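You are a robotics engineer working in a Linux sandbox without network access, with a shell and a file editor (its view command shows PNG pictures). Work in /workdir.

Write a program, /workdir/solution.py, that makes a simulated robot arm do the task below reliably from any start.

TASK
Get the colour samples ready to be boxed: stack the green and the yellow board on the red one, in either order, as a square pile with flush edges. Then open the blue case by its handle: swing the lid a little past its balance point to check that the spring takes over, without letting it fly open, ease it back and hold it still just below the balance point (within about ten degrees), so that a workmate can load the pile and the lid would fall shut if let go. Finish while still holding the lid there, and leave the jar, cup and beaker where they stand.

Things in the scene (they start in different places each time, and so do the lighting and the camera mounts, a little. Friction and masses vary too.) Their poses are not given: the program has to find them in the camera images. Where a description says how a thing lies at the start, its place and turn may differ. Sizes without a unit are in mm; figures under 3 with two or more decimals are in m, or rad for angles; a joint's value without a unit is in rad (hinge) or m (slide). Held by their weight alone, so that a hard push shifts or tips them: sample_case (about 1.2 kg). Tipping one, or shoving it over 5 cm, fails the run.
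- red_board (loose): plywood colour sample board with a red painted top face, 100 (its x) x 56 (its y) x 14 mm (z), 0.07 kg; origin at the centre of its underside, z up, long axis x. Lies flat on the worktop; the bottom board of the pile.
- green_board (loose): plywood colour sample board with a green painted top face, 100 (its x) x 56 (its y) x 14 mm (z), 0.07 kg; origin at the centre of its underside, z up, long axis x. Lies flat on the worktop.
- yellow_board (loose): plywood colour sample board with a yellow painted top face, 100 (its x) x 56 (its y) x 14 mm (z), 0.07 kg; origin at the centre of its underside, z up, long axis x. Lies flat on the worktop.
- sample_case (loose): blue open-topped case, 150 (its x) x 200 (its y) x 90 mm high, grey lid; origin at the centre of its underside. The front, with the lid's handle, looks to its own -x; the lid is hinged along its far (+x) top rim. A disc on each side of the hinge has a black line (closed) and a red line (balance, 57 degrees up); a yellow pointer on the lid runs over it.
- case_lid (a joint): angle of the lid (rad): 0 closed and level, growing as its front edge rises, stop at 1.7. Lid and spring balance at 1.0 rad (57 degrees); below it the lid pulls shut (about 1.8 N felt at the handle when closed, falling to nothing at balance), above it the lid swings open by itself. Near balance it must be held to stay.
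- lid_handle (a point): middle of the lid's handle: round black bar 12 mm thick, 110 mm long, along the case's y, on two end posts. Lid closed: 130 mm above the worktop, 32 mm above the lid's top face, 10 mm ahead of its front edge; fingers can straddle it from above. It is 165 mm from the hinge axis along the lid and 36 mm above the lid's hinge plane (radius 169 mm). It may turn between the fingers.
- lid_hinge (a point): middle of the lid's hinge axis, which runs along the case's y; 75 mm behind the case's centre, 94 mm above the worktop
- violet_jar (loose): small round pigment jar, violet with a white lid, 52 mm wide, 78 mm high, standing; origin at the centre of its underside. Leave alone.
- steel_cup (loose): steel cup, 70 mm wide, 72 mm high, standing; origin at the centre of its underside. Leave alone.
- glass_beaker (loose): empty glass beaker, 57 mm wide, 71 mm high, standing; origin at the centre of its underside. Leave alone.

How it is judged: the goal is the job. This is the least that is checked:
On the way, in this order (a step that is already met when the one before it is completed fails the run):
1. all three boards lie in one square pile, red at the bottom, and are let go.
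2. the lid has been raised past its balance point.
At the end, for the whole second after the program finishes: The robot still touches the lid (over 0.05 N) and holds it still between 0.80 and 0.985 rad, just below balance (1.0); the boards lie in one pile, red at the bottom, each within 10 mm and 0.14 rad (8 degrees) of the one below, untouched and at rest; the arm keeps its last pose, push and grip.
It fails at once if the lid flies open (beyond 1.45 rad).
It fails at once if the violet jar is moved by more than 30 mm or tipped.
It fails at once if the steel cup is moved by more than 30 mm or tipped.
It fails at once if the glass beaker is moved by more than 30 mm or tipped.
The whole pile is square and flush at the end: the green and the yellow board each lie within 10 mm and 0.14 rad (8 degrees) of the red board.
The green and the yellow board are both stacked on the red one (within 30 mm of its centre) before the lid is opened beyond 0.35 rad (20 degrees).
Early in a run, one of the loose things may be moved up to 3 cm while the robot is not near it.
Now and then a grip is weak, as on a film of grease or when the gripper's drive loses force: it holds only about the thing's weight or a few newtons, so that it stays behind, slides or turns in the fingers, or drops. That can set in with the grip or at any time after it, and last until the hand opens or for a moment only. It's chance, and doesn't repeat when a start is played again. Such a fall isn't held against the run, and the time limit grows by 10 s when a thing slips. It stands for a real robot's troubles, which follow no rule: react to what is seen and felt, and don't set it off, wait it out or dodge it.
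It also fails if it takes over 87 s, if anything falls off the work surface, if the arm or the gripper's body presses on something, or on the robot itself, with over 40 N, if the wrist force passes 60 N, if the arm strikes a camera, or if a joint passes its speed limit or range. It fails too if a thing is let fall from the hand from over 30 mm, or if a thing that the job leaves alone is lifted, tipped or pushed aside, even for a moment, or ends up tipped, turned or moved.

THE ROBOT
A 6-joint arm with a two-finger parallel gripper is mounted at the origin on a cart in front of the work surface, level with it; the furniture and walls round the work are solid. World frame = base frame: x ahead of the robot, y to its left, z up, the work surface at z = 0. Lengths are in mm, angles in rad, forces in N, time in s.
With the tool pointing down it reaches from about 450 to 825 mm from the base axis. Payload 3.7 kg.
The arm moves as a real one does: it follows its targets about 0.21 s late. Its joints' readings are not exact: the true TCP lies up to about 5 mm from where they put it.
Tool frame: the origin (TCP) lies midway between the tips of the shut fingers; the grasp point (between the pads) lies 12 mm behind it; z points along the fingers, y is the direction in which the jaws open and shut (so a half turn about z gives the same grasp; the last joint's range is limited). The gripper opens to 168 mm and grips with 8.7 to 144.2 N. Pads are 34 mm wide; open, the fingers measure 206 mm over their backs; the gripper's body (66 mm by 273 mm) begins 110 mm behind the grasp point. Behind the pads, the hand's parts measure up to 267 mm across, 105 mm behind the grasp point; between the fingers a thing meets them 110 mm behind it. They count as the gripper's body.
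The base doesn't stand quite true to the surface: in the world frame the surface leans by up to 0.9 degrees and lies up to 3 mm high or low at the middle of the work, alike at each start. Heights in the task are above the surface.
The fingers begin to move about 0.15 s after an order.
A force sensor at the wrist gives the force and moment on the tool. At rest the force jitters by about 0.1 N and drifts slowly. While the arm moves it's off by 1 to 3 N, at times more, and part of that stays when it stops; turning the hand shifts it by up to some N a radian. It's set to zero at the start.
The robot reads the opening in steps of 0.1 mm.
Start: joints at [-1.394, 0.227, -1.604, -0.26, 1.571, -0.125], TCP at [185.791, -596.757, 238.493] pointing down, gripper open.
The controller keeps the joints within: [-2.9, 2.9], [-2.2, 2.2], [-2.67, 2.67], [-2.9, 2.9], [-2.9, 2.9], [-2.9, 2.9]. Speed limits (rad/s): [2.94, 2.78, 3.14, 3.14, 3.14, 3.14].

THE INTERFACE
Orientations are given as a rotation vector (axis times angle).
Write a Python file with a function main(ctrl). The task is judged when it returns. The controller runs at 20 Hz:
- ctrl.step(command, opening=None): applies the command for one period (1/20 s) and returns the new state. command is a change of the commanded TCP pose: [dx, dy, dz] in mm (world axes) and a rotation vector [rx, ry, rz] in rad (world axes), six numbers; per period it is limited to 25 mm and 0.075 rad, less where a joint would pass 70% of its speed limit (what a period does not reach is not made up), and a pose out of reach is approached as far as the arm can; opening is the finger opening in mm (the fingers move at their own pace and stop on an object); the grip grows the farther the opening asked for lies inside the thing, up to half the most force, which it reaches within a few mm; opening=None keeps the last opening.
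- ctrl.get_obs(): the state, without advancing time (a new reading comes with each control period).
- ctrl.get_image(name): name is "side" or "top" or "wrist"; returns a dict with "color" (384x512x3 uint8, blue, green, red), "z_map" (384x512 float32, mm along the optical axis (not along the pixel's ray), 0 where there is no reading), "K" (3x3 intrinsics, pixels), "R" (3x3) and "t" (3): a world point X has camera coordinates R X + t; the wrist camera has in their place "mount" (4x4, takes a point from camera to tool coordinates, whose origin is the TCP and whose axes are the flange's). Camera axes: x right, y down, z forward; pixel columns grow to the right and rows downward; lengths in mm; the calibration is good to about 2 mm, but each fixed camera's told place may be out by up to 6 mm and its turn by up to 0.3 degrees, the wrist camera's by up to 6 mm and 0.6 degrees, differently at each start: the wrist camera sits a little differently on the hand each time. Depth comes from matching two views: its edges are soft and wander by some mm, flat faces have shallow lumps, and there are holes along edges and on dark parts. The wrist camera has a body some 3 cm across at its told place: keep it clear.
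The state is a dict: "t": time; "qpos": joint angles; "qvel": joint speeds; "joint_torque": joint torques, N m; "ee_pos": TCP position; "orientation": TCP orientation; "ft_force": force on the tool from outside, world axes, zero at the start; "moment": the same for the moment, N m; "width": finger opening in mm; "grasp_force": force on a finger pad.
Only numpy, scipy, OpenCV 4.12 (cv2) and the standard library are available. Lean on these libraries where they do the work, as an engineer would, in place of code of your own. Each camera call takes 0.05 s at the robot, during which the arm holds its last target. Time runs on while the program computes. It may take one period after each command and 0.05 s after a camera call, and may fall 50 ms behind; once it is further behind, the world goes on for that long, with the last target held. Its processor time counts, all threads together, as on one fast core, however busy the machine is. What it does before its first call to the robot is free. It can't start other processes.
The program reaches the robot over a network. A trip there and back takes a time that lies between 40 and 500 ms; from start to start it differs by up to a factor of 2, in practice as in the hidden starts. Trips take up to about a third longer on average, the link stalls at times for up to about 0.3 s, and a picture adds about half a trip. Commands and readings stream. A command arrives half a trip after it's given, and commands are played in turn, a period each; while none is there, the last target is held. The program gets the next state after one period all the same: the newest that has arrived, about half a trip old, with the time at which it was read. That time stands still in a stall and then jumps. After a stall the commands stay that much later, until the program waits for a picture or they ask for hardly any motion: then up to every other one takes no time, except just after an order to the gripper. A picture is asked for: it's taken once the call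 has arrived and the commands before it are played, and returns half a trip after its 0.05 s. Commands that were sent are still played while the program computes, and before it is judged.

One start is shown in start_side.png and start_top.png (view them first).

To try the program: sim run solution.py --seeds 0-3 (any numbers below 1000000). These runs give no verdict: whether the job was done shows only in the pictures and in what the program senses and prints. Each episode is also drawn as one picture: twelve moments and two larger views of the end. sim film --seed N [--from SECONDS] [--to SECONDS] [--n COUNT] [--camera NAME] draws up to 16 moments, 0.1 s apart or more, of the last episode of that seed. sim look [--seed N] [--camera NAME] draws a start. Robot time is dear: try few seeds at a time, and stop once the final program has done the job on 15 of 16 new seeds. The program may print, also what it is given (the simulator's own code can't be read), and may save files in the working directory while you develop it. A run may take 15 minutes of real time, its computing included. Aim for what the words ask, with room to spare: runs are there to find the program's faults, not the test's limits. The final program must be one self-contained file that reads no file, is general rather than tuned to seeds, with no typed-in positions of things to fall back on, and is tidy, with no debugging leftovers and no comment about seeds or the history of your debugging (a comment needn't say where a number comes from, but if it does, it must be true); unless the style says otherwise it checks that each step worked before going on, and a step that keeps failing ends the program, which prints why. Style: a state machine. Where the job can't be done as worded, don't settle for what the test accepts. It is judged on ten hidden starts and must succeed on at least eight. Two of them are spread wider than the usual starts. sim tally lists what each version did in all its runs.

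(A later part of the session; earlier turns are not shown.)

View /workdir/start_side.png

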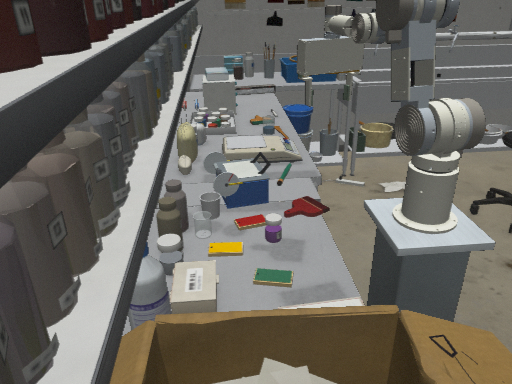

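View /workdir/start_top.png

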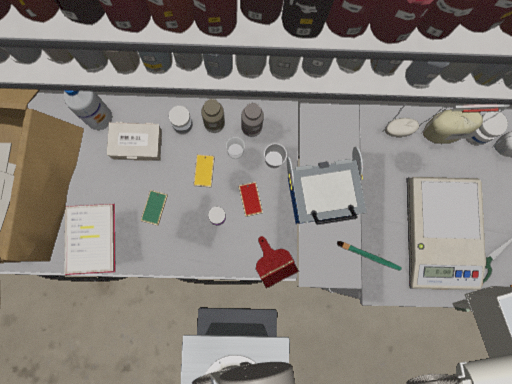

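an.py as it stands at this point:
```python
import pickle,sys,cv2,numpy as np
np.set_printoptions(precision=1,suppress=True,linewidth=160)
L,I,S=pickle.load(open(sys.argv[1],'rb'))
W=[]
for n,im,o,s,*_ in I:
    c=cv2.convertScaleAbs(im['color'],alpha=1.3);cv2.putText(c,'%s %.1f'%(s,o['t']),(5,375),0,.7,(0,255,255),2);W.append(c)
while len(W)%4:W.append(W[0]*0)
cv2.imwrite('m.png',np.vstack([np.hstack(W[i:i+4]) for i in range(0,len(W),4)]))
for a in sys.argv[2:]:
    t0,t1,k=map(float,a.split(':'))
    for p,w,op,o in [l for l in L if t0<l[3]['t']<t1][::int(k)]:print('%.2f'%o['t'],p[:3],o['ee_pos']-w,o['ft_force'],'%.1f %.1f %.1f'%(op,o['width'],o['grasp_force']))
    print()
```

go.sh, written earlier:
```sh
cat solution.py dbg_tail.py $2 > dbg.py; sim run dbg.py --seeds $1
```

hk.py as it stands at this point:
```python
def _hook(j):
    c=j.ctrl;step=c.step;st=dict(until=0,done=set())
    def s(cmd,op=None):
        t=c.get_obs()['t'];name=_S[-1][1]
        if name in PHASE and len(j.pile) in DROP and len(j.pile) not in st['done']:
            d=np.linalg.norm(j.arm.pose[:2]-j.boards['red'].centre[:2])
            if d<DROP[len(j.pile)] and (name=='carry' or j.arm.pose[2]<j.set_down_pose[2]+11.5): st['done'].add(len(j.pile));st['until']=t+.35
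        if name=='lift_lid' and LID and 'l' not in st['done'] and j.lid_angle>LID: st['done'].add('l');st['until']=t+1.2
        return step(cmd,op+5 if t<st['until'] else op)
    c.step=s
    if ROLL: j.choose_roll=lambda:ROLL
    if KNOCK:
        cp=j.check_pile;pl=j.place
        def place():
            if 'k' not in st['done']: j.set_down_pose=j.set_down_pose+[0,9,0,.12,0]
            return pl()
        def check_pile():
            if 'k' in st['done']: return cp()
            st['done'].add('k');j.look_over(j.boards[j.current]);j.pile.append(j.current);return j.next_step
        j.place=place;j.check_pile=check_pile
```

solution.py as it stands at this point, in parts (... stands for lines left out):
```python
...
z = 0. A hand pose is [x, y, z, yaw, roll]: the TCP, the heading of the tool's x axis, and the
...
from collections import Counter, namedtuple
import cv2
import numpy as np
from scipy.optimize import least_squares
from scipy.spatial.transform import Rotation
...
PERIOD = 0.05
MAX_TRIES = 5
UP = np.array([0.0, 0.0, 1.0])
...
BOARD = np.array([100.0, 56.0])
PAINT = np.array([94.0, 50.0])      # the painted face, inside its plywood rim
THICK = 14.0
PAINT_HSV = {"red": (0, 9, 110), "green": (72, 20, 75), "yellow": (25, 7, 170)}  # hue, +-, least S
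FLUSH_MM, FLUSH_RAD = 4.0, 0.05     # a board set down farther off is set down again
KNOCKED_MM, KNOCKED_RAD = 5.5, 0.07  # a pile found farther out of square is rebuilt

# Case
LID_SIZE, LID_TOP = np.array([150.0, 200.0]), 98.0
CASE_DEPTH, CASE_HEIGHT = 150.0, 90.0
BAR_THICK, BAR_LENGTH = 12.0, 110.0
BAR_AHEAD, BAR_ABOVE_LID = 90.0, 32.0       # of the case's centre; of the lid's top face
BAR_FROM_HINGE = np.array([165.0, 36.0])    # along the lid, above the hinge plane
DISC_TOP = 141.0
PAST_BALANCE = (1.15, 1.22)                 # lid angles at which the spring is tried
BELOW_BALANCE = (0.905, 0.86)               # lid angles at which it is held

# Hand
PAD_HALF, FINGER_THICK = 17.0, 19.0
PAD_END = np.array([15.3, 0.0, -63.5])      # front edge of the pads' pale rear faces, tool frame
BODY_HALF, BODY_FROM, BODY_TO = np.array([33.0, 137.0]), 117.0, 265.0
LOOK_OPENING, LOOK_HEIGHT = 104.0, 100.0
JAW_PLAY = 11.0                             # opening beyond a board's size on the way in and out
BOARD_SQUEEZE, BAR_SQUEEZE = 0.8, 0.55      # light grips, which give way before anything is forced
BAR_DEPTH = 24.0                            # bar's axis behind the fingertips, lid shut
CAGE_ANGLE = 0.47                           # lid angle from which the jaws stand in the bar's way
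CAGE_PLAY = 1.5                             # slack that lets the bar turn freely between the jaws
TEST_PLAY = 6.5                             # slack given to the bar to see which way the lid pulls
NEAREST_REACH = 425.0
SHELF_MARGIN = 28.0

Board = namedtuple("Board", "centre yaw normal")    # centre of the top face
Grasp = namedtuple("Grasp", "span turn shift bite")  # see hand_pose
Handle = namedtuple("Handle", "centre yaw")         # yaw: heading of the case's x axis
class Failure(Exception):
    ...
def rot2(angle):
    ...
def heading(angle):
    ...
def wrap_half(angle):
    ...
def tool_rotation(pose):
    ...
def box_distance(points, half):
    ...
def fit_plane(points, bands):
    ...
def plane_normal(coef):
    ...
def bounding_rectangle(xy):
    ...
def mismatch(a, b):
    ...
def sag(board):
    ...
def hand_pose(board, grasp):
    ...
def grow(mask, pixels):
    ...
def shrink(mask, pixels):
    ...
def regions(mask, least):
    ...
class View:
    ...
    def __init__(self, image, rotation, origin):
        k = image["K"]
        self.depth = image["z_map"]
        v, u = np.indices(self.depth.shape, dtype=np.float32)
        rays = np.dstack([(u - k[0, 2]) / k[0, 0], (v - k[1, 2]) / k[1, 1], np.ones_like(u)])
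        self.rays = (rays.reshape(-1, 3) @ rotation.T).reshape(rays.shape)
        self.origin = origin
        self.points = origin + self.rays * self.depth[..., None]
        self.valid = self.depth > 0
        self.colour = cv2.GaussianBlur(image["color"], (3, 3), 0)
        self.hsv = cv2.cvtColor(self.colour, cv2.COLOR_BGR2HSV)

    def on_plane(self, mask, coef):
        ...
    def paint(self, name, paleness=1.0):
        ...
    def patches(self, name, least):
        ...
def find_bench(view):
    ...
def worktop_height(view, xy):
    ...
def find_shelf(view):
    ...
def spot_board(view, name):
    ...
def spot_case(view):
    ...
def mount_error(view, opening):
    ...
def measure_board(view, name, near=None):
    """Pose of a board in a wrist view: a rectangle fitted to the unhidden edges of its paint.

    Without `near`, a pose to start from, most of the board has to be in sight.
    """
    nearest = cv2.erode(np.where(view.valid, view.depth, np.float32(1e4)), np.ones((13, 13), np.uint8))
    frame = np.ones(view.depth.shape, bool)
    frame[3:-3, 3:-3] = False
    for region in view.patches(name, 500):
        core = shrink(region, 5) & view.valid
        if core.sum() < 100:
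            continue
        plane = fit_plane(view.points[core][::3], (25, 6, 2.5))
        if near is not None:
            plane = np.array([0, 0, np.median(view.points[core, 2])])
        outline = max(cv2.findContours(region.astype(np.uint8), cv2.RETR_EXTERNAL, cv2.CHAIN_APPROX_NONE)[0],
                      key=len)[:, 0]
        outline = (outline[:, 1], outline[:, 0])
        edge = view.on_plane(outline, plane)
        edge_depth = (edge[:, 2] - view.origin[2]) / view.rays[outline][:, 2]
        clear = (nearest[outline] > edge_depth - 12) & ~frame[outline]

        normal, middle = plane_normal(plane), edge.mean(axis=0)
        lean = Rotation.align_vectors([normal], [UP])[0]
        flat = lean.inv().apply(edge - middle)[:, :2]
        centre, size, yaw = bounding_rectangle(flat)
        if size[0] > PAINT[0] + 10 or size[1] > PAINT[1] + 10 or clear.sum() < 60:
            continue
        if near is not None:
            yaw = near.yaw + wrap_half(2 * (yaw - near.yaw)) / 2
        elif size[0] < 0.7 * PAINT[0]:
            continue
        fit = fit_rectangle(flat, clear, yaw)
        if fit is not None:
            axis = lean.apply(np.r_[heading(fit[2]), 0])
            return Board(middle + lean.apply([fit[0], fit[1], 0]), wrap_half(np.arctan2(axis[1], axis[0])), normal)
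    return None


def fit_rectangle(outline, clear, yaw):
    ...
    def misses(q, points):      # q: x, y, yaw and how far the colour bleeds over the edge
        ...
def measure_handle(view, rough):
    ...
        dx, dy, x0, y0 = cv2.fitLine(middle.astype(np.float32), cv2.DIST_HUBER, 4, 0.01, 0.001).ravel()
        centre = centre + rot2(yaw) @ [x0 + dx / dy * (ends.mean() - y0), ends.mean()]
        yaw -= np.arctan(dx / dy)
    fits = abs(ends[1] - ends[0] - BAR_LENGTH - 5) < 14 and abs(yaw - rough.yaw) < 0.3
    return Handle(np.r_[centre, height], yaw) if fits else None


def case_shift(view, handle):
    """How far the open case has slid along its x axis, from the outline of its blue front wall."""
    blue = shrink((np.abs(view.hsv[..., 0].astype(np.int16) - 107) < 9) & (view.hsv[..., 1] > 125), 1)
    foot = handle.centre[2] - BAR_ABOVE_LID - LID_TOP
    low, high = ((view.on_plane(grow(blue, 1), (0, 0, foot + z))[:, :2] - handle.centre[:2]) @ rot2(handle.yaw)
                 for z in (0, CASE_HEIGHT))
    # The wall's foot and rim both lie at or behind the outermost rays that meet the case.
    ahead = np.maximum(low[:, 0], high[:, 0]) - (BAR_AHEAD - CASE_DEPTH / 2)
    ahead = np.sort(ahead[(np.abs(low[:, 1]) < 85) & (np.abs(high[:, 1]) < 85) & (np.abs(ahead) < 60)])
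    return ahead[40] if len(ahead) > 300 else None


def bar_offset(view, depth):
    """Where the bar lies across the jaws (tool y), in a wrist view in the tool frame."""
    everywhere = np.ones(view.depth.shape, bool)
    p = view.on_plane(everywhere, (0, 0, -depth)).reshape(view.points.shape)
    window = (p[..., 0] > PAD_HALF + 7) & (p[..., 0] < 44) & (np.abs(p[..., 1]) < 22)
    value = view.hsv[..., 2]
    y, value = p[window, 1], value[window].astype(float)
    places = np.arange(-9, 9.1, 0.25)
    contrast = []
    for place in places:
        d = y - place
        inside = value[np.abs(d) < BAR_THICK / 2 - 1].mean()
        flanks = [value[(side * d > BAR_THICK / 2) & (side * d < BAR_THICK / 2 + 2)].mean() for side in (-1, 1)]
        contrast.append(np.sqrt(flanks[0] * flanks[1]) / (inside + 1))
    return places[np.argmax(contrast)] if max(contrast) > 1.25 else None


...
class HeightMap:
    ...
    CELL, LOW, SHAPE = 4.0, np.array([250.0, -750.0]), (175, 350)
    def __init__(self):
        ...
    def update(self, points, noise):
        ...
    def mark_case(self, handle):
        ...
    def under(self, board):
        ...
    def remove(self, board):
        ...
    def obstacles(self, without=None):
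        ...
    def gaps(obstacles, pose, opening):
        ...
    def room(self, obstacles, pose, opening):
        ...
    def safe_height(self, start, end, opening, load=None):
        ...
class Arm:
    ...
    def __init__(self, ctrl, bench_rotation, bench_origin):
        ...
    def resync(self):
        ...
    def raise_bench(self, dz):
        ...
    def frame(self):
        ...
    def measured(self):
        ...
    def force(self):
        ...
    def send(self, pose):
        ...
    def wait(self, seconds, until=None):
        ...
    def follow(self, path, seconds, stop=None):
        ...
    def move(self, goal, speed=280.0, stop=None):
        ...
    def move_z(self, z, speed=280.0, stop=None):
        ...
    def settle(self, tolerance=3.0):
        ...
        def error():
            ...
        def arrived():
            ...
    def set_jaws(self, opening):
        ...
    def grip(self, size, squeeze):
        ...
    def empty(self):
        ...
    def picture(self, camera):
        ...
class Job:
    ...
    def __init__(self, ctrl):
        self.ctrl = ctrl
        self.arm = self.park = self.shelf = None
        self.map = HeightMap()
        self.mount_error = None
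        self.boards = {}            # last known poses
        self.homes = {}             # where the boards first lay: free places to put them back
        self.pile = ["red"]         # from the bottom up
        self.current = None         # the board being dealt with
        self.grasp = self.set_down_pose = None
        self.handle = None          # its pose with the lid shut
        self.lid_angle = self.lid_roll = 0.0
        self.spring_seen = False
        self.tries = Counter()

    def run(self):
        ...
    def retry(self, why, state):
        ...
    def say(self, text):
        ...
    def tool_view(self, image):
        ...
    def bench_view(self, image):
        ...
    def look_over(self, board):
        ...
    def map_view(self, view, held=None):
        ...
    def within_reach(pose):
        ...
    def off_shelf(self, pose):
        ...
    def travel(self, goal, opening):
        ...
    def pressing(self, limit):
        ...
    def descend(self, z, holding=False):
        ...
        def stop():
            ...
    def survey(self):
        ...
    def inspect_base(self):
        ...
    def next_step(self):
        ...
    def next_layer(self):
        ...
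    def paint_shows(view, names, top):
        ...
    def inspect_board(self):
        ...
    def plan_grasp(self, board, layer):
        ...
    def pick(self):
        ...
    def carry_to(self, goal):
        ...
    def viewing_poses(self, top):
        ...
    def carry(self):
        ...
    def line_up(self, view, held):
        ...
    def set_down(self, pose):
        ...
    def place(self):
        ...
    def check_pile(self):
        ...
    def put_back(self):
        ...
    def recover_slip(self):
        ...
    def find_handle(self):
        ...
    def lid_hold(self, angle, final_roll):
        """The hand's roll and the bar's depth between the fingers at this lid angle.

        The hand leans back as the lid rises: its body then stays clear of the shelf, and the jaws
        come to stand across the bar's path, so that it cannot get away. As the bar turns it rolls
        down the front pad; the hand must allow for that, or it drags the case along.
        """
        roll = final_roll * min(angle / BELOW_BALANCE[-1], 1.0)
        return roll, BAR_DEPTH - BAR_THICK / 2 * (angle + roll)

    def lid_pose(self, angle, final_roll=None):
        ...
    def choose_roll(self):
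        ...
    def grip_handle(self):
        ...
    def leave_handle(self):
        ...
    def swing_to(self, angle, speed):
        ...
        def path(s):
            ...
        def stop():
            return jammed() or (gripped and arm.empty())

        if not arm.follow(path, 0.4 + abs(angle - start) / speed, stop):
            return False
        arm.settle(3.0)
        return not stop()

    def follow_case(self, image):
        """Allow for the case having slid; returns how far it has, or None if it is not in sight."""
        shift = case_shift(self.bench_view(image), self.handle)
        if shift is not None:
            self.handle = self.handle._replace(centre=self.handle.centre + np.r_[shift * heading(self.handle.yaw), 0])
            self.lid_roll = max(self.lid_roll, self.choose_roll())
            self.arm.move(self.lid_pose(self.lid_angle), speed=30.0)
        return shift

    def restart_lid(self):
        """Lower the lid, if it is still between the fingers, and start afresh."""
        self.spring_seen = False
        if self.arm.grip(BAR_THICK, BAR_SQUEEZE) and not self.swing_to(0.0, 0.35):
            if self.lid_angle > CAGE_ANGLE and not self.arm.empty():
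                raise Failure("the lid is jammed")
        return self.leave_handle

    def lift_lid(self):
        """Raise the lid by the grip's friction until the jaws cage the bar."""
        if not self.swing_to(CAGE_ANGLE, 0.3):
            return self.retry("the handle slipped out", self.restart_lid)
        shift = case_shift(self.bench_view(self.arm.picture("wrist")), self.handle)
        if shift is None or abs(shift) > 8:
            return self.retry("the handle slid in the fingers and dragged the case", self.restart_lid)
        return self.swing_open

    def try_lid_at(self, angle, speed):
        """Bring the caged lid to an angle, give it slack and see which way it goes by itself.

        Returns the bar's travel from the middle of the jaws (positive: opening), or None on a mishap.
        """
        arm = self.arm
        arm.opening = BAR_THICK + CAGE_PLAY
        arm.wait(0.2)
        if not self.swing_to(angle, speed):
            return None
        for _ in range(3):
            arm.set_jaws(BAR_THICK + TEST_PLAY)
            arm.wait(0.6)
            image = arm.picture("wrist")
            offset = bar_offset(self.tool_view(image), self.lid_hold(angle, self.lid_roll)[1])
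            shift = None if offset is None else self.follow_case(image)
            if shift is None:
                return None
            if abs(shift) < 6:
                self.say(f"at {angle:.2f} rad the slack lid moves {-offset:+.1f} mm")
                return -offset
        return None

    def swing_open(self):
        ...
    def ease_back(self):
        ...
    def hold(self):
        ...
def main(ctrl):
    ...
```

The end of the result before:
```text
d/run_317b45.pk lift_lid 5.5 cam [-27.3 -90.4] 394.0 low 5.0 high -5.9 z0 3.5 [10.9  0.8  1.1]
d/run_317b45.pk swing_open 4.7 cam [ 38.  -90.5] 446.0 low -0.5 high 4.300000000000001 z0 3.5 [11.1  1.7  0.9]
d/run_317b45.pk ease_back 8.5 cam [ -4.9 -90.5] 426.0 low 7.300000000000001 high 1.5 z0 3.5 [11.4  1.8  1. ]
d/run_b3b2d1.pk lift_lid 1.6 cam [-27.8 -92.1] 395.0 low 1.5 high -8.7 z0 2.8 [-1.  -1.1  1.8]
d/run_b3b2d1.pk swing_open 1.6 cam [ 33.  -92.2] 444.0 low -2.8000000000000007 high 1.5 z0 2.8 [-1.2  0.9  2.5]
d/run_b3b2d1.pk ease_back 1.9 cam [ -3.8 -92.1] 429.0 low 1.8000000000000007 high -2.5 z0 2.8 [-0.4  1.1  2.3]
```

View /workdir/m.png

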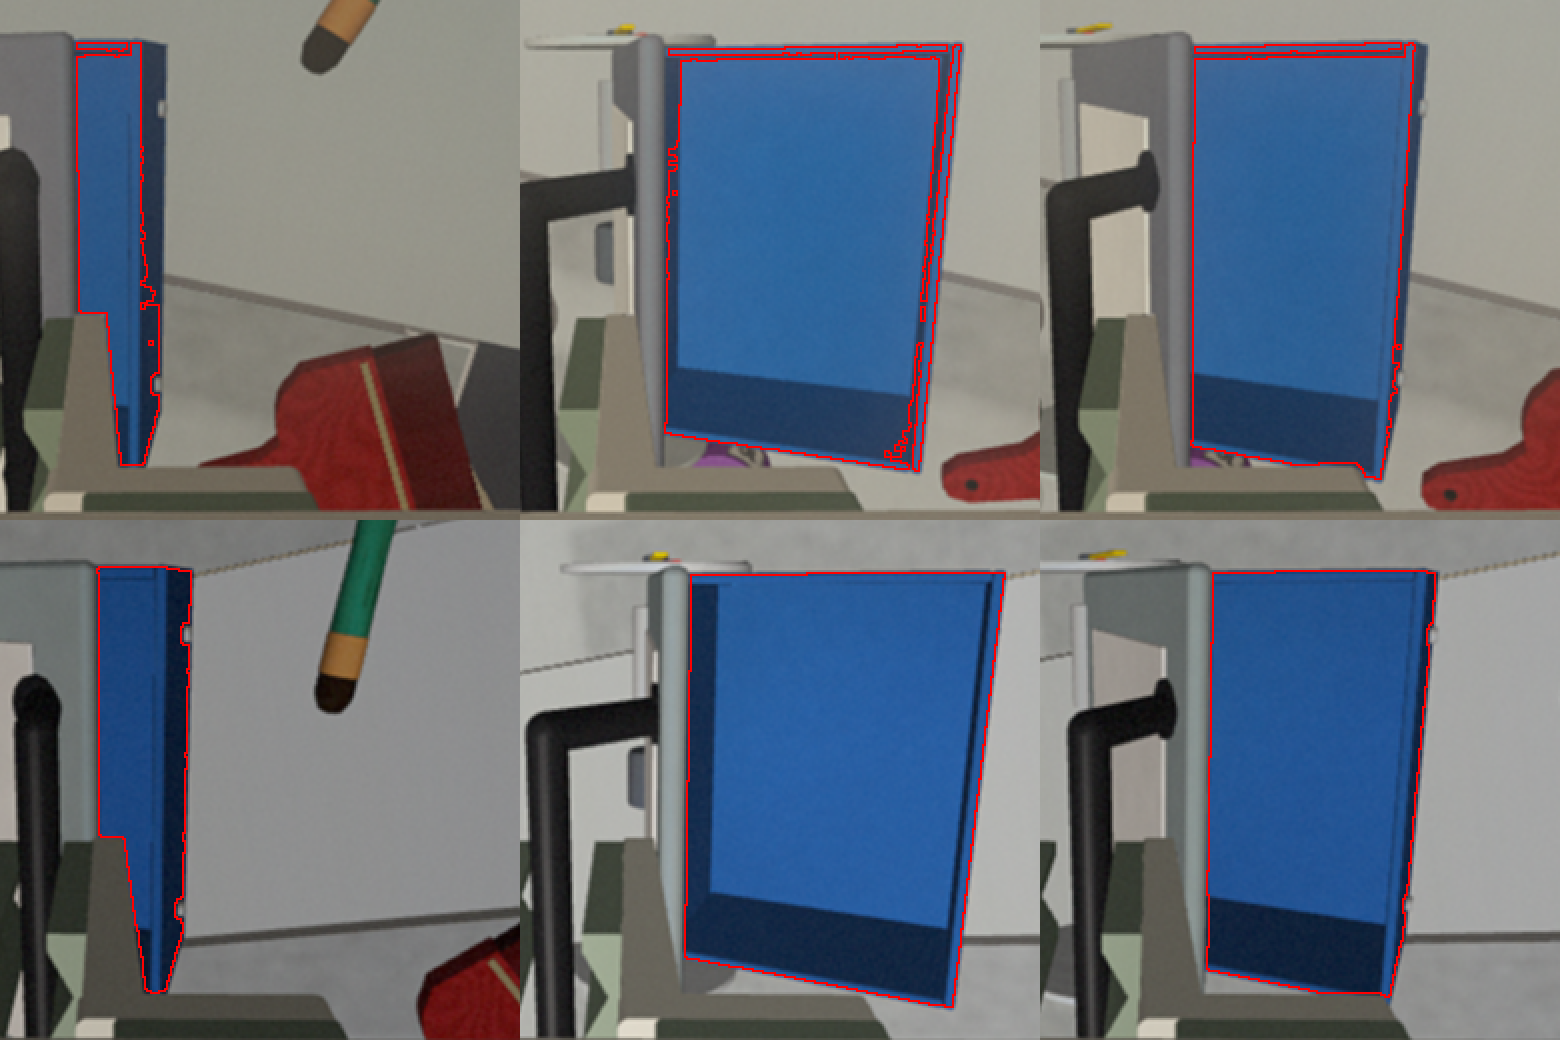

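```bash
cd /workdir; python3 - <<'E'
s=open('solution.py').read()
def rep(a,b):
    global s
    assert s.count(a)==1,a
    s=s.replace(a,b)
def between(a,b,new):
    global s
    i=s.index(a);j=s.index(b,i);s=s[:i]+new+s[j:]
rep("- 107) < 9) & (view.hsv[..., 1] > 125)","- 107) < 11) & (view.hsv[..., 1] > 70)")
rep("BAR_DEPTH - BAR_THICK / 2 * (angle + roll)","BAR_DEPTH - BAR_ROLL * (angle + roll)")
rep("CAGE_ANGLE =","BAR_ROLL = 7.0                              # mm per rad allowed for its rolling down the pad\nCAGE_ANGLE =")
rep("DISC_TOP = 141.0\n","DISC_TOP = 141.0\nCASE_STILL = 6.0                            # a measured shift below this is within the camera's error\n")
between("    def follow_case(","    def restart_lid",'''    def follow_case(self, shift):
        """Allow for the case having slid, keeping the lid's angle."""
        self.say(f"the case has slid {shift:+.0f} mm")
        self.handle = self.handle._replace(centre=self.handle.centre + np.r_[shift * heading(self.handle.yaw), 0])
        self.lid_roll = max(self.lid_roll, self.choose_roll())
        self.arm.move(self.lid_pose(self.lid_angle), speed=30.0)
        self.arm.settle()

''')
rep("abs(shift) > 8","abs(shift) > 2 * CASE_STILL")
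rep('''            shift = None if offset is None else self.follow_case(image)
            if shift is None:
                return None
            if abs(shift) < 6:
''','''            shift = case_shift(self.bench_view(image), self.handle)
            if offset is None or shift is None:
                return None
            if abs(shift) < CASE_STILL:
''')
rep("                return -offset\n","                return -offset\n            self.follow_case(shift)\n")
open('solution.py','w').write(s)
E
python3 t2.py | cut -c1-40
sed -i "s/st\['until'\]=t+1.2/st['until']=t+LT/;s/op+5 if/op+AMT if/" hk.py
run(){ (echo "$2"; cat hk.py) > h.py; sh go.sh $1 h.py | grep -v -e grasp -e "lies on"; }
run 26 "DROP={};LID=0.01;LT=.6;AMT=5;ROLL=0;KNOCK=0;PHASE=[]"
run 5 "DROP={};LID=0.005;LT=1.6;AMT=22;ROLL=0;KNOCK=0;PHASE=[]"
run 7 "DROP={};LID=0;LT=0;AMT=0;ROLL=0.85;KNOCK=0;PHASE=[]"
```

```text
d/run_317b45.pk lift_lid 3.9 cam [-27.3 
d/run_317b45.pk swing_open 4.2 cam [ 38.
d/run_317b45.pk ease_back 4.9 cam [ -4.9
d/run_b3b2d1.pk lift_lid 0.9 cam [-27.8 
d/run_b3b2d1.pk swing_open 1.3 cam [ 33.
d/run_b3b2d1.pk ease_back 1.3 cam [ -3.8
seed 26: ran (54.35 s, 0.58 s of it while the program computed)
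  peaks (forces smoothed over 0.04 s; joint_speed as a share of its limit): {'wrist_N': 3.65, 'joint_speed': 0.33}
    d/run_be808d.pk
     34.3 s: the case has moved; trying again
       handle [ 485.  -327.1  134.3] 0.116 0.0
       handle [ 485.6 -327.5  134.3] 0.122 0.39999999999999997
       case shift 10.5 lift_lid
       case shift 14.3 swing_open
     46.3 s: the case has slid +14 mm
       case shift 0.5 swing_open
     48.3 s: at 1.15 rad the slack lid moves +3.0 mm
       case shift 0.8 ease_back
     51.6 s: at 0.91 rad the slack lid moves -3.2 mm
     52.8 s: done: the boards are stacked and the lid is held at 0.91 rad
       lid slope 0.917 (n=1172) off 0.9
    survey@0.0 inspect_base@0.2 next_step@3.6 inspect_board@3.6 pick@5.5 carry@9.3 place@11.8 check_pile@15.3 next_step@17.1 inspect_board@17.1 pick@19.1 carry@22.7 place@25.8 check_pile@29.4 next_step@31.2 find_handle@31.2 find_handle@34.3 grip_handle@35.6 lift_lid@39.3 swing_open@41.9 ease_back@48.3 hold@51.6
seed 26 drawn, picture: /workdir/pics/film_31_26.png
1 run
seed 5: ran (63.57 s, 0.62 s of it while the program computed)
  peaks (forces smoothed over 0.04 s; joint_speed as a share of its limit): {'wrist_N': 4.35, 'joint_speed': 0.32}
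    d/run_d683be.pk
       handle [ 489.3 -258.7  131.8] -0.338 0.39999999999999997
     41.5 s: the handle slipped out; trying again
       handle [ 489.7 -258.6  131.6] -0.323 0.39999999999999997
       case shift 2.0 lift_lid
       case shift 1.8 swing_open
     57.4 s: at 1.15 rad the slack lid moves +3.0 mm
       case shift 2.6 ease_back
     60.7 s: at 0.91 rad the slack lid moves -3.8 mm
     62.0 s: done: the boards are stacked and the lid is held at 0.91 rad
       lid slope 0.891 (n=1797) off 1.9
    survey@0.0 inspect_base@0.1 next_step@3.6 inspect_board@3.6 pick@5.8 carry@9.7 place@12.2 check_pile@15.6 next_step@17.4 inspect_board@17.4 pick@19.7 carry@23.2 place@26.2 check_pile@29.7 next_step@31.4 find_handle@31.4 grip_handle@34.5 lift_lid@39.1 restart_lid@41.5 leave_handle@43.2 find_handle@44.0 grip_handle@45.4 lift_lid@50.1 swing_open@52.7 ease_back@57.4 hold@60.7
seed 5 drawn, picture: /workdir/pics/film_32_5.png
1 run
seed 7: ran (61.28 s, 0.6 s of it while the program computed)
  peaks (forces smoothed over 0.04 s; joint_speed as a share of its limit): {'wrist_N': 37.59, 'joint_speed': 0.48}
    d/run_9c71d1.pk
     38.9 s: the case has moved; trying again
       handle [ 511. -203.  131.] -0.273 0.0
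       handle [ 511.3 -202.9  131.1] -0.28 0.85
       case shift -0.3 lift_lid
       case shift 25.6 swing_open
     52.2 s: the case has slid +26 mm
       case shift 27.9 swing_open
     54.4 s: the case has slid +28 mm
       case shift 28.0 swing_open
     56.8 s: the case has slid +28 mm
     58.2 s: the lid did not follow the hand; trying again
    stopped: the lid is jammed
    survey@0.0 inspect_base@0.2 next_step@4.2 inspect_board@4.2 pick@6.3 carry@11.4 place@13.9 check_pile@17.4 next_step@20.6 inspect_board@20.7 pick@23.3 carry@27.1 place@29.9 check_pile@33.3 next_step@35.3 find_handle@35.3 find_handle@38.9 grip_handle@40.2 lift_lid@44.8 swing_open@47.6 restart_lid@58.2
seed 7 drawn, picture: /workdir/pics/film_33_7.png
1 run
```

```bash
cd /workdir; python3 an.py d/run_9c71d1.pk 47.4:60:4; python3 -c "
import cv2,numpy as np,pickle
L,I,S=pickle.load(open('d/run_9c71d1.pk','rb'))
cv2.imwrite('m.png',np.hstack([i[1]['color'] for i in I[-4:]]))"
```

View /workdir/m.png

View /workdir/pics/film_33_7.png

```text
47.69 [ 551.7 -214.5  186.3] [ 0.1 -0.5  0.7] [-2.1  1.3 -0.7] 13.5 11.7 11.6
47.86 [ 551.7 -214.5  186.3] [ 0.1 -0.5  0.6] [-2.3  1.2 -0.5] 13.5 11.7 11.6
48.09 [ 552.9 -214.8  187.9] [-1.1 -0.2 -1. ] [-0.7  0.2 -1.3] 13.5 13.4 0.5
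48.29 [ 556.3 -215.8  192.3] [-3.7  0.6 -4.2] [-0.7 -0.1 -1.2] 13.5 13.4 0.6
48.49 [ 561.6 -217.3  198.9] [-6.6  1.5 -7.6] [-1.7  0.4 -0.8] 13.5 13.4 0.8
48.69 [ 568.7 -219.4  206.8] [ -9.1   2.3 -10.1] [-2.   1.5 -0.6] 13.5 13.6 1.0
48.87 [ 577.1 -221.8  215.6] [-12.1   3.2 -12.4] [-1.6  0.2  0. ] 13.5 13.4 0.8
49.09 [ 586.7 -224.6  224.3] [-12.9   3.5 -11.8] [-1.1  0.5 -1.2] 13.5 13.4 0.6
49.28 [ 597.  -227.5  232.5] [-15.1   4.2 -12.6] [-2.   0.9 -0.4] 13.5 13.4 0.6
49.49 [ 607.4 -230.5  239.2] [-15.1   4.2 -10.5] [-1.7  0.   0.7] 13.5 13.4 0.4
49.67 [ 617.5 -233.4  244.4] [-16.7   4.1 -13.1] [-1.8  0.6 -2. ] 13.5 13.4 0.4
49.89 [ 626.7 -236.1  248.3] [-13.9   3.4  -5.4] [-0.4 -0.1 -0.8] 13.5 13.4 0.3
50.09 [ 634.6 -238.3  251.1] [-11.8   3.2  -2.8] [-0.6 -0.6 -0. ] 13.5 13.4 0.0
50.26 [ 640.3 -240.   252.8] [-10.5   2.8  -2.4] [-0.1  0.2  0.4] 13.5 13.4 0.0
50.48 [ 643.5 -240.9  253.7] [-5.9  1.3 -0.3] [-0.1 -0.   0.7] 13.5 13.4 0.2
50.69 [ 643.9 -241.   253.8] [-1.8  0.2  0.5] [0.1 0.6 2.1] 13.5 13.4 0.8
50.88 [ 643.9 -241.   253.8] [-0.2 -0.2  0.8] [-0.2  0.2  2.9] 13.5 13.4 1.1
51.08 [ 643.9 -241.   253.8] [ 0.1 -0.3  0.8] [-0.2  0.8  3.8] 18.5 13.6 1.4
51.29 [ 643.9 -241.   253.8] [-0.  -0.6  0.2] [ 0.4 -0.1 -0.1] 18.5 16.6 0.4
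51.46 [ 643.9 -241.   253.8] [-0.1 -0.7 -0.2] [ 0.1 -0.4  0.2] 18.5 18.4 0.2
51.68 [ 643.9 -241.   253.8] [-0.1 -0.7 -0.2] [ 0.3 -0.4  0.1] 18.5 18.5 0.2
51.88 [ 643.9 -241.   253.8] [-0.1 -0.7 -0.2] [ 0.2 -0.4  0.2] 18.5 18.5 0.2
52.33 [ 644.8 -241.2  253.8] [-0.9 -0.4 -0.2] [ 0.1 -0.4  0.2] 18.5 18.5 0.2
52.52 [ 650.3 -242.8  253.8] [-6.2  1.1 -0.1] [-0.4 -0.6  0.2] 18.5 18.5 0.2
52.72 [ 658.3 -245.1  253.8] [-10.4   2.3   0.5] [-0.2 -0.1  1.2] 18.5 18.5 0.6
52.92 [ 665.4 -247.2  253.8] [-10.1   2.4   1.3] [ 0.2 -0.8  5.6] 18.5 18.5 2.1
53.11 [ 668.5 -248.1  253.8] [-6.2  1.3  1.7] [ 0.2 -0.8  7.4] 18.5 18.5 2.9
53.33 [ 668.5 -248.1  253.8] [-0.7 -0.2  1.9] [ 0.5 -1.5  8. ] 18.5 18.5 3.3
53.52 [ 668.5 -248.1  253.8] [ 0.4 -0.5  2. ] [ 0.5 -1.   7.7] 18.5 18.5 3.2
53.73 [ 668.5 -248.1  253.8] [ 0.6 -0.5  2. ] [ 0.5 -1.1  7.7] 18.5 18.5 3.2
53.93 [ 668.5 -248.1  253.8] [ 0.6 -0.6  2. ] [ 0.4 -1.   7.6] 18.5 18.5 3.2
54.13 [ 668.5 -248.1  253.8] [ 0.6 -0.6  2. ] [ 0.5 -1.   7.7] 18.5 18.5 3.2
54.58 [ 669.4 -248.3  253.8] [-0.2 -0.3  2. ] [ 0.5 -0.9  7.6] 18.5 18.5 3.2
54.79 [ 674.9 -249.9  253.8] [-5.2  1.1  2. ] [ 0.6 -0.9  6.9] 18.5 18.5 3.0
54.99 [ 683.  -252.2  253.8] [-9.5  2.4  2. ] [ 0.6 -1.2  6.6] 18.5 18.5 3.0
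55.19 [ 690.7 -254.5  253.8] [-12.7   3.4   1.8] [ 0.8 -0.6  6.2] 18.5 18.5 2.9
55.39 [ 695.1 -255.7  253.8] [-10.1   2.8   1.4] [ 0.9 -0.5  5.5] 18.5 18.5 2.4
55.60 [ 695.3 -255.8  253.8] [-3.1  0.8  1.8] [ 1.3 -0.4  7.8] 18.5 18.4 3.5
55.79 [ 695.3 -255.8  253.8] [ 0.1 -0.   2. ] [ 1.5 -0.8  8.3] 18.5 18.4 3.8
56.00 [ 695.3 -255.8  253.8] [ 0.7 -0.2  2.1] [ 1.5 -0.5  8. ] 18.5 18.4 3.6
56.19 [ 695.3 -255.8  253.8] [ 0.8 -0.2  2.1] [ 1.3 -0.3  8. ] 18.5 18.4 3.6
56.39 [ 695.3 -255.8  253.8] [ 0.8 -0.2  2.1] [ 1.4 -0.4  8. ] 18.5 18.4 3.6
56.81 [ 695.3 -255.8  253.8] [ 0.8 -0.2  2.1] [ 1.3 -0.5  7.8] 18.5 18.4 3.6
56.95 [ 698.4 -256.7  253.8] [-2.3  0.6  2.1] [ 1.3 -0.3  7.9] 18.5 18.4 3.6
57.24 [ 705.6 -258.8  253.8] [-8.3  2.4  2.1] [ 1.3 -0.5  8.4] 18.5 18.4 3.7
57.43 [ 714.  -261.2  253.8] [-13.1   3.8   2.3] [1.7 0.4 7.7] 18.5 18.4 3.7
57.62 [ 720.4 -263.   253.8] [-12.8   3.8   2.3] [2.3 0.  7.6] 18.5 18.4 3.9
57.83 [ 722.2 -263.5  253.8] [-6.5  2.1  1.9] [3.2 0.  6.7] 18.5 18.4 3.5
58.04 [ 722.2 -263.5  253.8] [-1.   0.6  1.4] [ 3.4 -0.3  5.2] 18.5 18.4 3.2
58.24 [ 722.2 -263.5  253.8] [0.4 0.1 1.2] [ 3.1 -0.6  5.2] 18.5 18.4 3.1
58.42 [ 722.2 -263.5  253.8] [ 0.4 -0.1  1.1] [ 3.3 -0.7  5.1] 11.4 18.4 3.1
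58.62 [ 722.2 -263.5  253.8] [ 0.2 -0.4  0.3] [ 2.7 -1.1  5.5] 11.4 12.7 3.0
58.84 [ 722.2 -263.5  253.8] [ 0.3 -0.5  0.7] [ 3.7 -1.5  7.9] 11.4 11.5 4.5
59.04 [ 721.8 -263.4  253.7] [ 0.7 -0.6  0.8] [ 3.7 -1.4  7.8] 11.4 11.5 4.5
59.24 [ 718.9 -262.6  252.9] [ 3.6 -1.4  1.6] [ 3.3 -1.2  5.9] 11.4 11.5 3.5
59.43 [ 713.5 -261.   251.3] [ 7.8 -2.4  3.2] [ 4.6 -2.   9.1] 11.4 11.5 5.2
59.64 [ 705.8 -258.8  248.6] [11.2 -3.3  5.7] [ 5.  -2.1 13.7] 11.4 11.5 7.0
59.84 [ 696.5 -256.1  244.7] [14.3 -4.2  9.3] [ 5.9 -2.6 19.8] 11.4 11.7 10.3
```

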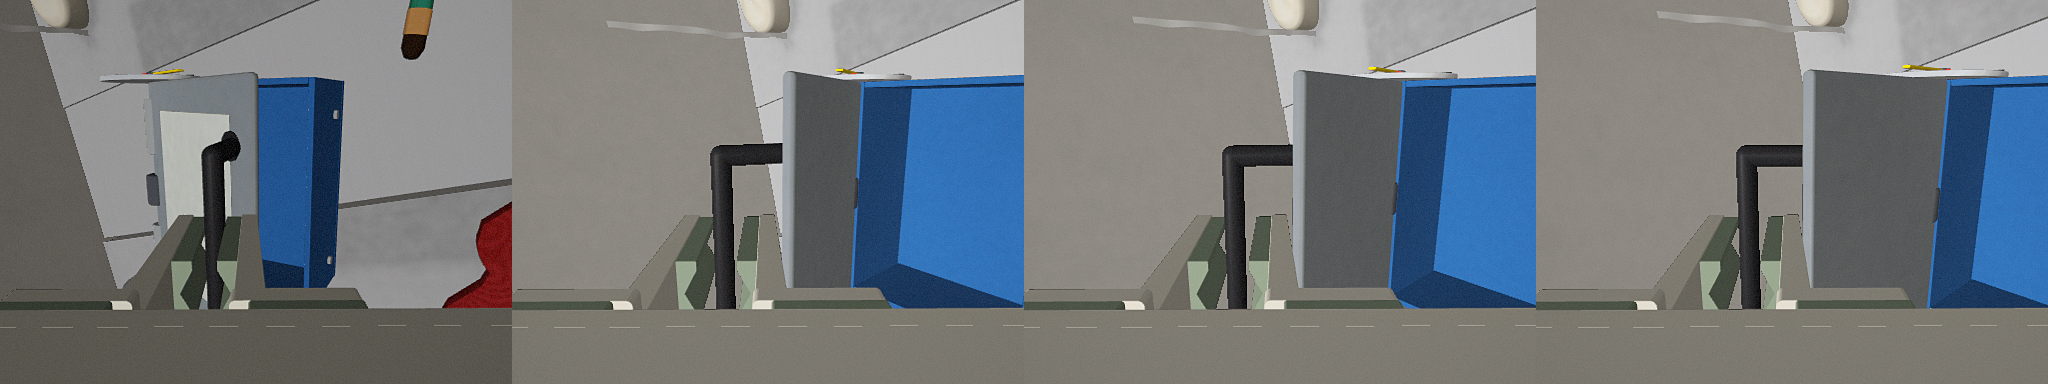

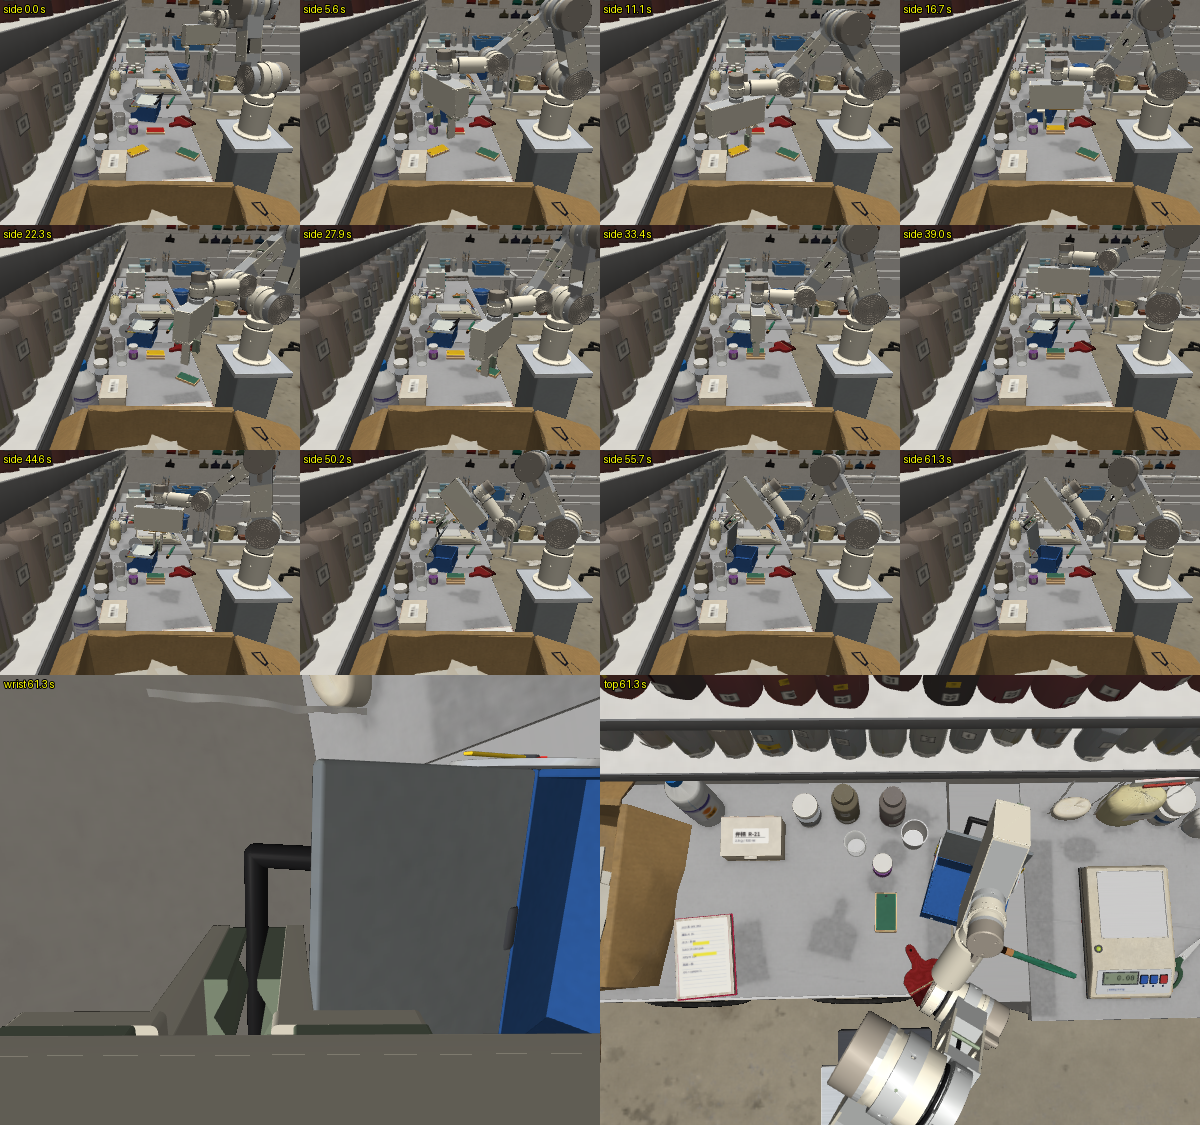

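```bash
cd /workdir; python3 - <<'E'
s=open('solution.py').read()
def rep(a,b):
    global s
    assert s.count(a)==1,a
    s=s.replace(a,b)
def between(a,b,new):
    global s
    i=s.index(a);j=s.index(b,i);s=s[:i]+new+s[j:]
between("def case_shift(","def bar_offset",'''def case_shift(view, handle):
    """How far the open case has slid along its x axis, from the outline of its blue front wall.

    None if that wall is not in the picture.
    """
    blue = grow(shrink((np.abs(view.hsv[..., 0].astype(np.int16) - 107) < 11) & (view.hsv[..., 1] > 70), 1), 1)
    foot = handle.centre[2] - BAR_ABOVE_LID - LID_TOP
    low, high = ((view.on_plane(blue, (0, 0, foot + z))[:, :2] - handle.centre[:2]) @ rot2(handle.yaw)
                 for z in (0, CASE_HEIGHT))
    # The wall's foot and rim both lie at or behind the outermost rays that meet the case.
    behind = np.maximum(low[:, 0], high[:, 0]) - (BAR_AHEAD - CASE_DEPTH / 2)
    front = (np.abs(low[:, 1]) < 85) & (np.abs(high[:, 1]) < 85) & (np.abs(behind) < 60)
    if front.sum() < 300 or (front & view.border[blue]).any():
        return None
    return np.sort(behind[front])[40]


''')
rep('''    frame = np.ones(view.depth.shape, bool)
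    frame[3:-3, 3:-3] = False
''','')
rep("~frame[outline]","~view.border[outline]")
rep("        self.valid = self.depth > 0\n","        self.valid = self.depth > 0\n        self.border = np.ones_like(self.valid)\n        self.border[3:-3, 3:-3] = False\n")
rep("CASE_STILL = 6.0  ","MOST_SLIDE = 24.0                           # the hand follows a sliding case no farther than this\nCASE_STILL = 6.0  ")
rep("        self.spring_seen = False\n        self.tries","        self.slid = self.followed = 0.0     # the case's slide still to be allowed for, and allowed for\n        self.spring_seen = False\n        self.tries")
between("    def follow_case(","        self.lid_roll = max",'''    def follow_case(self):
        """Allow for the case having slid, keeping the lid's angle."""
        self.say(f"the case has slid {self.slid:+.0f} mm")
        centre = self.handle.centre + np.r_[self.slid * heading(self.handle.yaw), 0]
        self.handle = self.handle._replace(centre=centre)
        self.slid, self.followed = 0.0, self.followed + self.slid
''')
rep('''self.restart_lid)
        return self.swing_open
''','''self.restart_lid)
        self.slid, self.followed = shift, 0.0
        return self.swing_open
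''')
between("            if offset is None or shift is None:","        return None\n\n    def swing_open",'''            if shift is not None:
                self.slid = shift
            if offset is None or abs(self.followed + self.slid) > MOST_SLIDE:
                return None
            if abs(self.slid) < CASE_STILL:
                self.say(f"at {angle:.2f} rad the slack lid moves {-offset:+.1f} mm")
                return -offset
            self.follow_case()
''')
open('solution.py','w').write(s)
E
python3 t2.py 2>&1 | cut -c1-50 | head -30
run(){ (echo "$2"; cat hk.py) > h.py; sh go.sh $1 h.py | grep -v -e "lies on"; }
run 7 "DROP={};LID=0;LT=0;AMT=0;ROLL=0.85;KNOCK=0;PHASE=[]"; sh go.sh 14 | grep -v "lies on"
```

```text
d/run_317b45.pk lift_lid 3.9 cam [-27.3 -90.4] 394
d/run_317b45.pk swing_open 4.2 cam [ 38.  -90.5] 4
d/run_317b45.pk ease_back 4.9 cam [ -4.9 -90.5] 42
d/run_9c71d1.pk lift_lid -0.3 cam [-75.2 -88.9] 37
Traceback (most recent call last):
  File "/workdir/t2.py", line 18, in <module>
    print(f,i[3],round(case_shift(v,H),1),'cam',(v
                 ~~~~~^^^^^^^^^^^^^^^^^^^
TypeError: type NoneType doesn't define __round__ 
seed 7: ran (58.7 s, 0.62 s of it while the program computed)
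  peaks (forces smoothed over 0.04 s; joint_speed as a share of its limit): {'wrist_N': 5.15, 'joint_speed': 0.48}
    d/run_0e2694.pk
       grasp [100.   -1.6   9.    9.5] [635. 176.  14.] 99.86399999999999 27.9
       grasp [56.   0.   0.   9.7] [400. 207.  14.] 55.772000000000006 27.3
     38.9 s: the case has moved; trying again
       handle [ 511.  -203.2  130.8] -0.281 0.0
       handle [ 511.2 -202.6  130.8] -0.281 0.85
       case shift -0.2 lift_lid
       case shift None swing_open
     52.3 s: at 1.15 rad the slack lid moves +3.0 mm
       case shift None ease_back
     55.8 s: at 0.91 rad the slack lid moves -3.2 mm
     57.0 s: done: the boards are stacked and the lid is held at 0.91 rad
       lid slope 0.907 (n=867) off -7.2
    survey@0.0 inspect_base@0.2 next_step@4.2 inspect_board@4.2 pick@6.3 carry@11.4 place@13.9 check_pile@17.4 next_step@20.6 inspect_board@20.6 pick@23.4 carry@27.2 place@30.0 check_pile@33.4 next_step@35.4 find_handle@35.4 find_handle@38.9 grip_handle@40.3 lift_lid@45.0 swing_open@47.8 ease_back@52.3 hold@55.8
seed 7 drawn, picture: /workdir/pics/film_34_7.png
1 run
seed 14: ran (52.28 s, 0.66 s of it while the program computed)
  peaks (forces smoothed over 0.04 s; joint_speed as a share of its limit): {'wrist_N': 23.13, 'joint_speed': 0.57}
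    d/run_8c7cc2.pk
       grasp [56.   0.   0.   9.7] [569. 119.  14.] 55.772000000000006 27.5
       grasp [56.   0.   0.   9.7] [534. 299.  14.] 55.772000000000006 27.4
       handle [ 479.3 -340.7  132.4] 0.214 0.35
       case shift -1.0 lift_lid
       case shift -1.6 swing_open
     46.1 s: at 1.15 rad the slack lid moves +3.2 mm
       case shift -0.9 ease_back
     49.5 s: at 0.91 rad the slack lid moves -3.0 mm
     50.7 s: done: the boards are stacked and the lid is held at 0.91 rad
       lid slope 0.910 (n=1938) off 1.0
    survey@0.0 inspect_base@0.2 next_step@3.6 inspect_board@3.6 pick@5.2 carry@9.1 place@11.3 check_pile@14.8 next_step@16.6 inspect_board@16.6 pick@18.8 carry@22.5 place@25.6 check_pile@29.1 next_step@30.9 find_handle@31.0 grip_handle@34.3 lift_lid@39.0 swing_open@41.5 ease_back@46.1 hold@49.5
seed 14 drawn, picture: /workdir/pics/film_35_14.png
1 run
```

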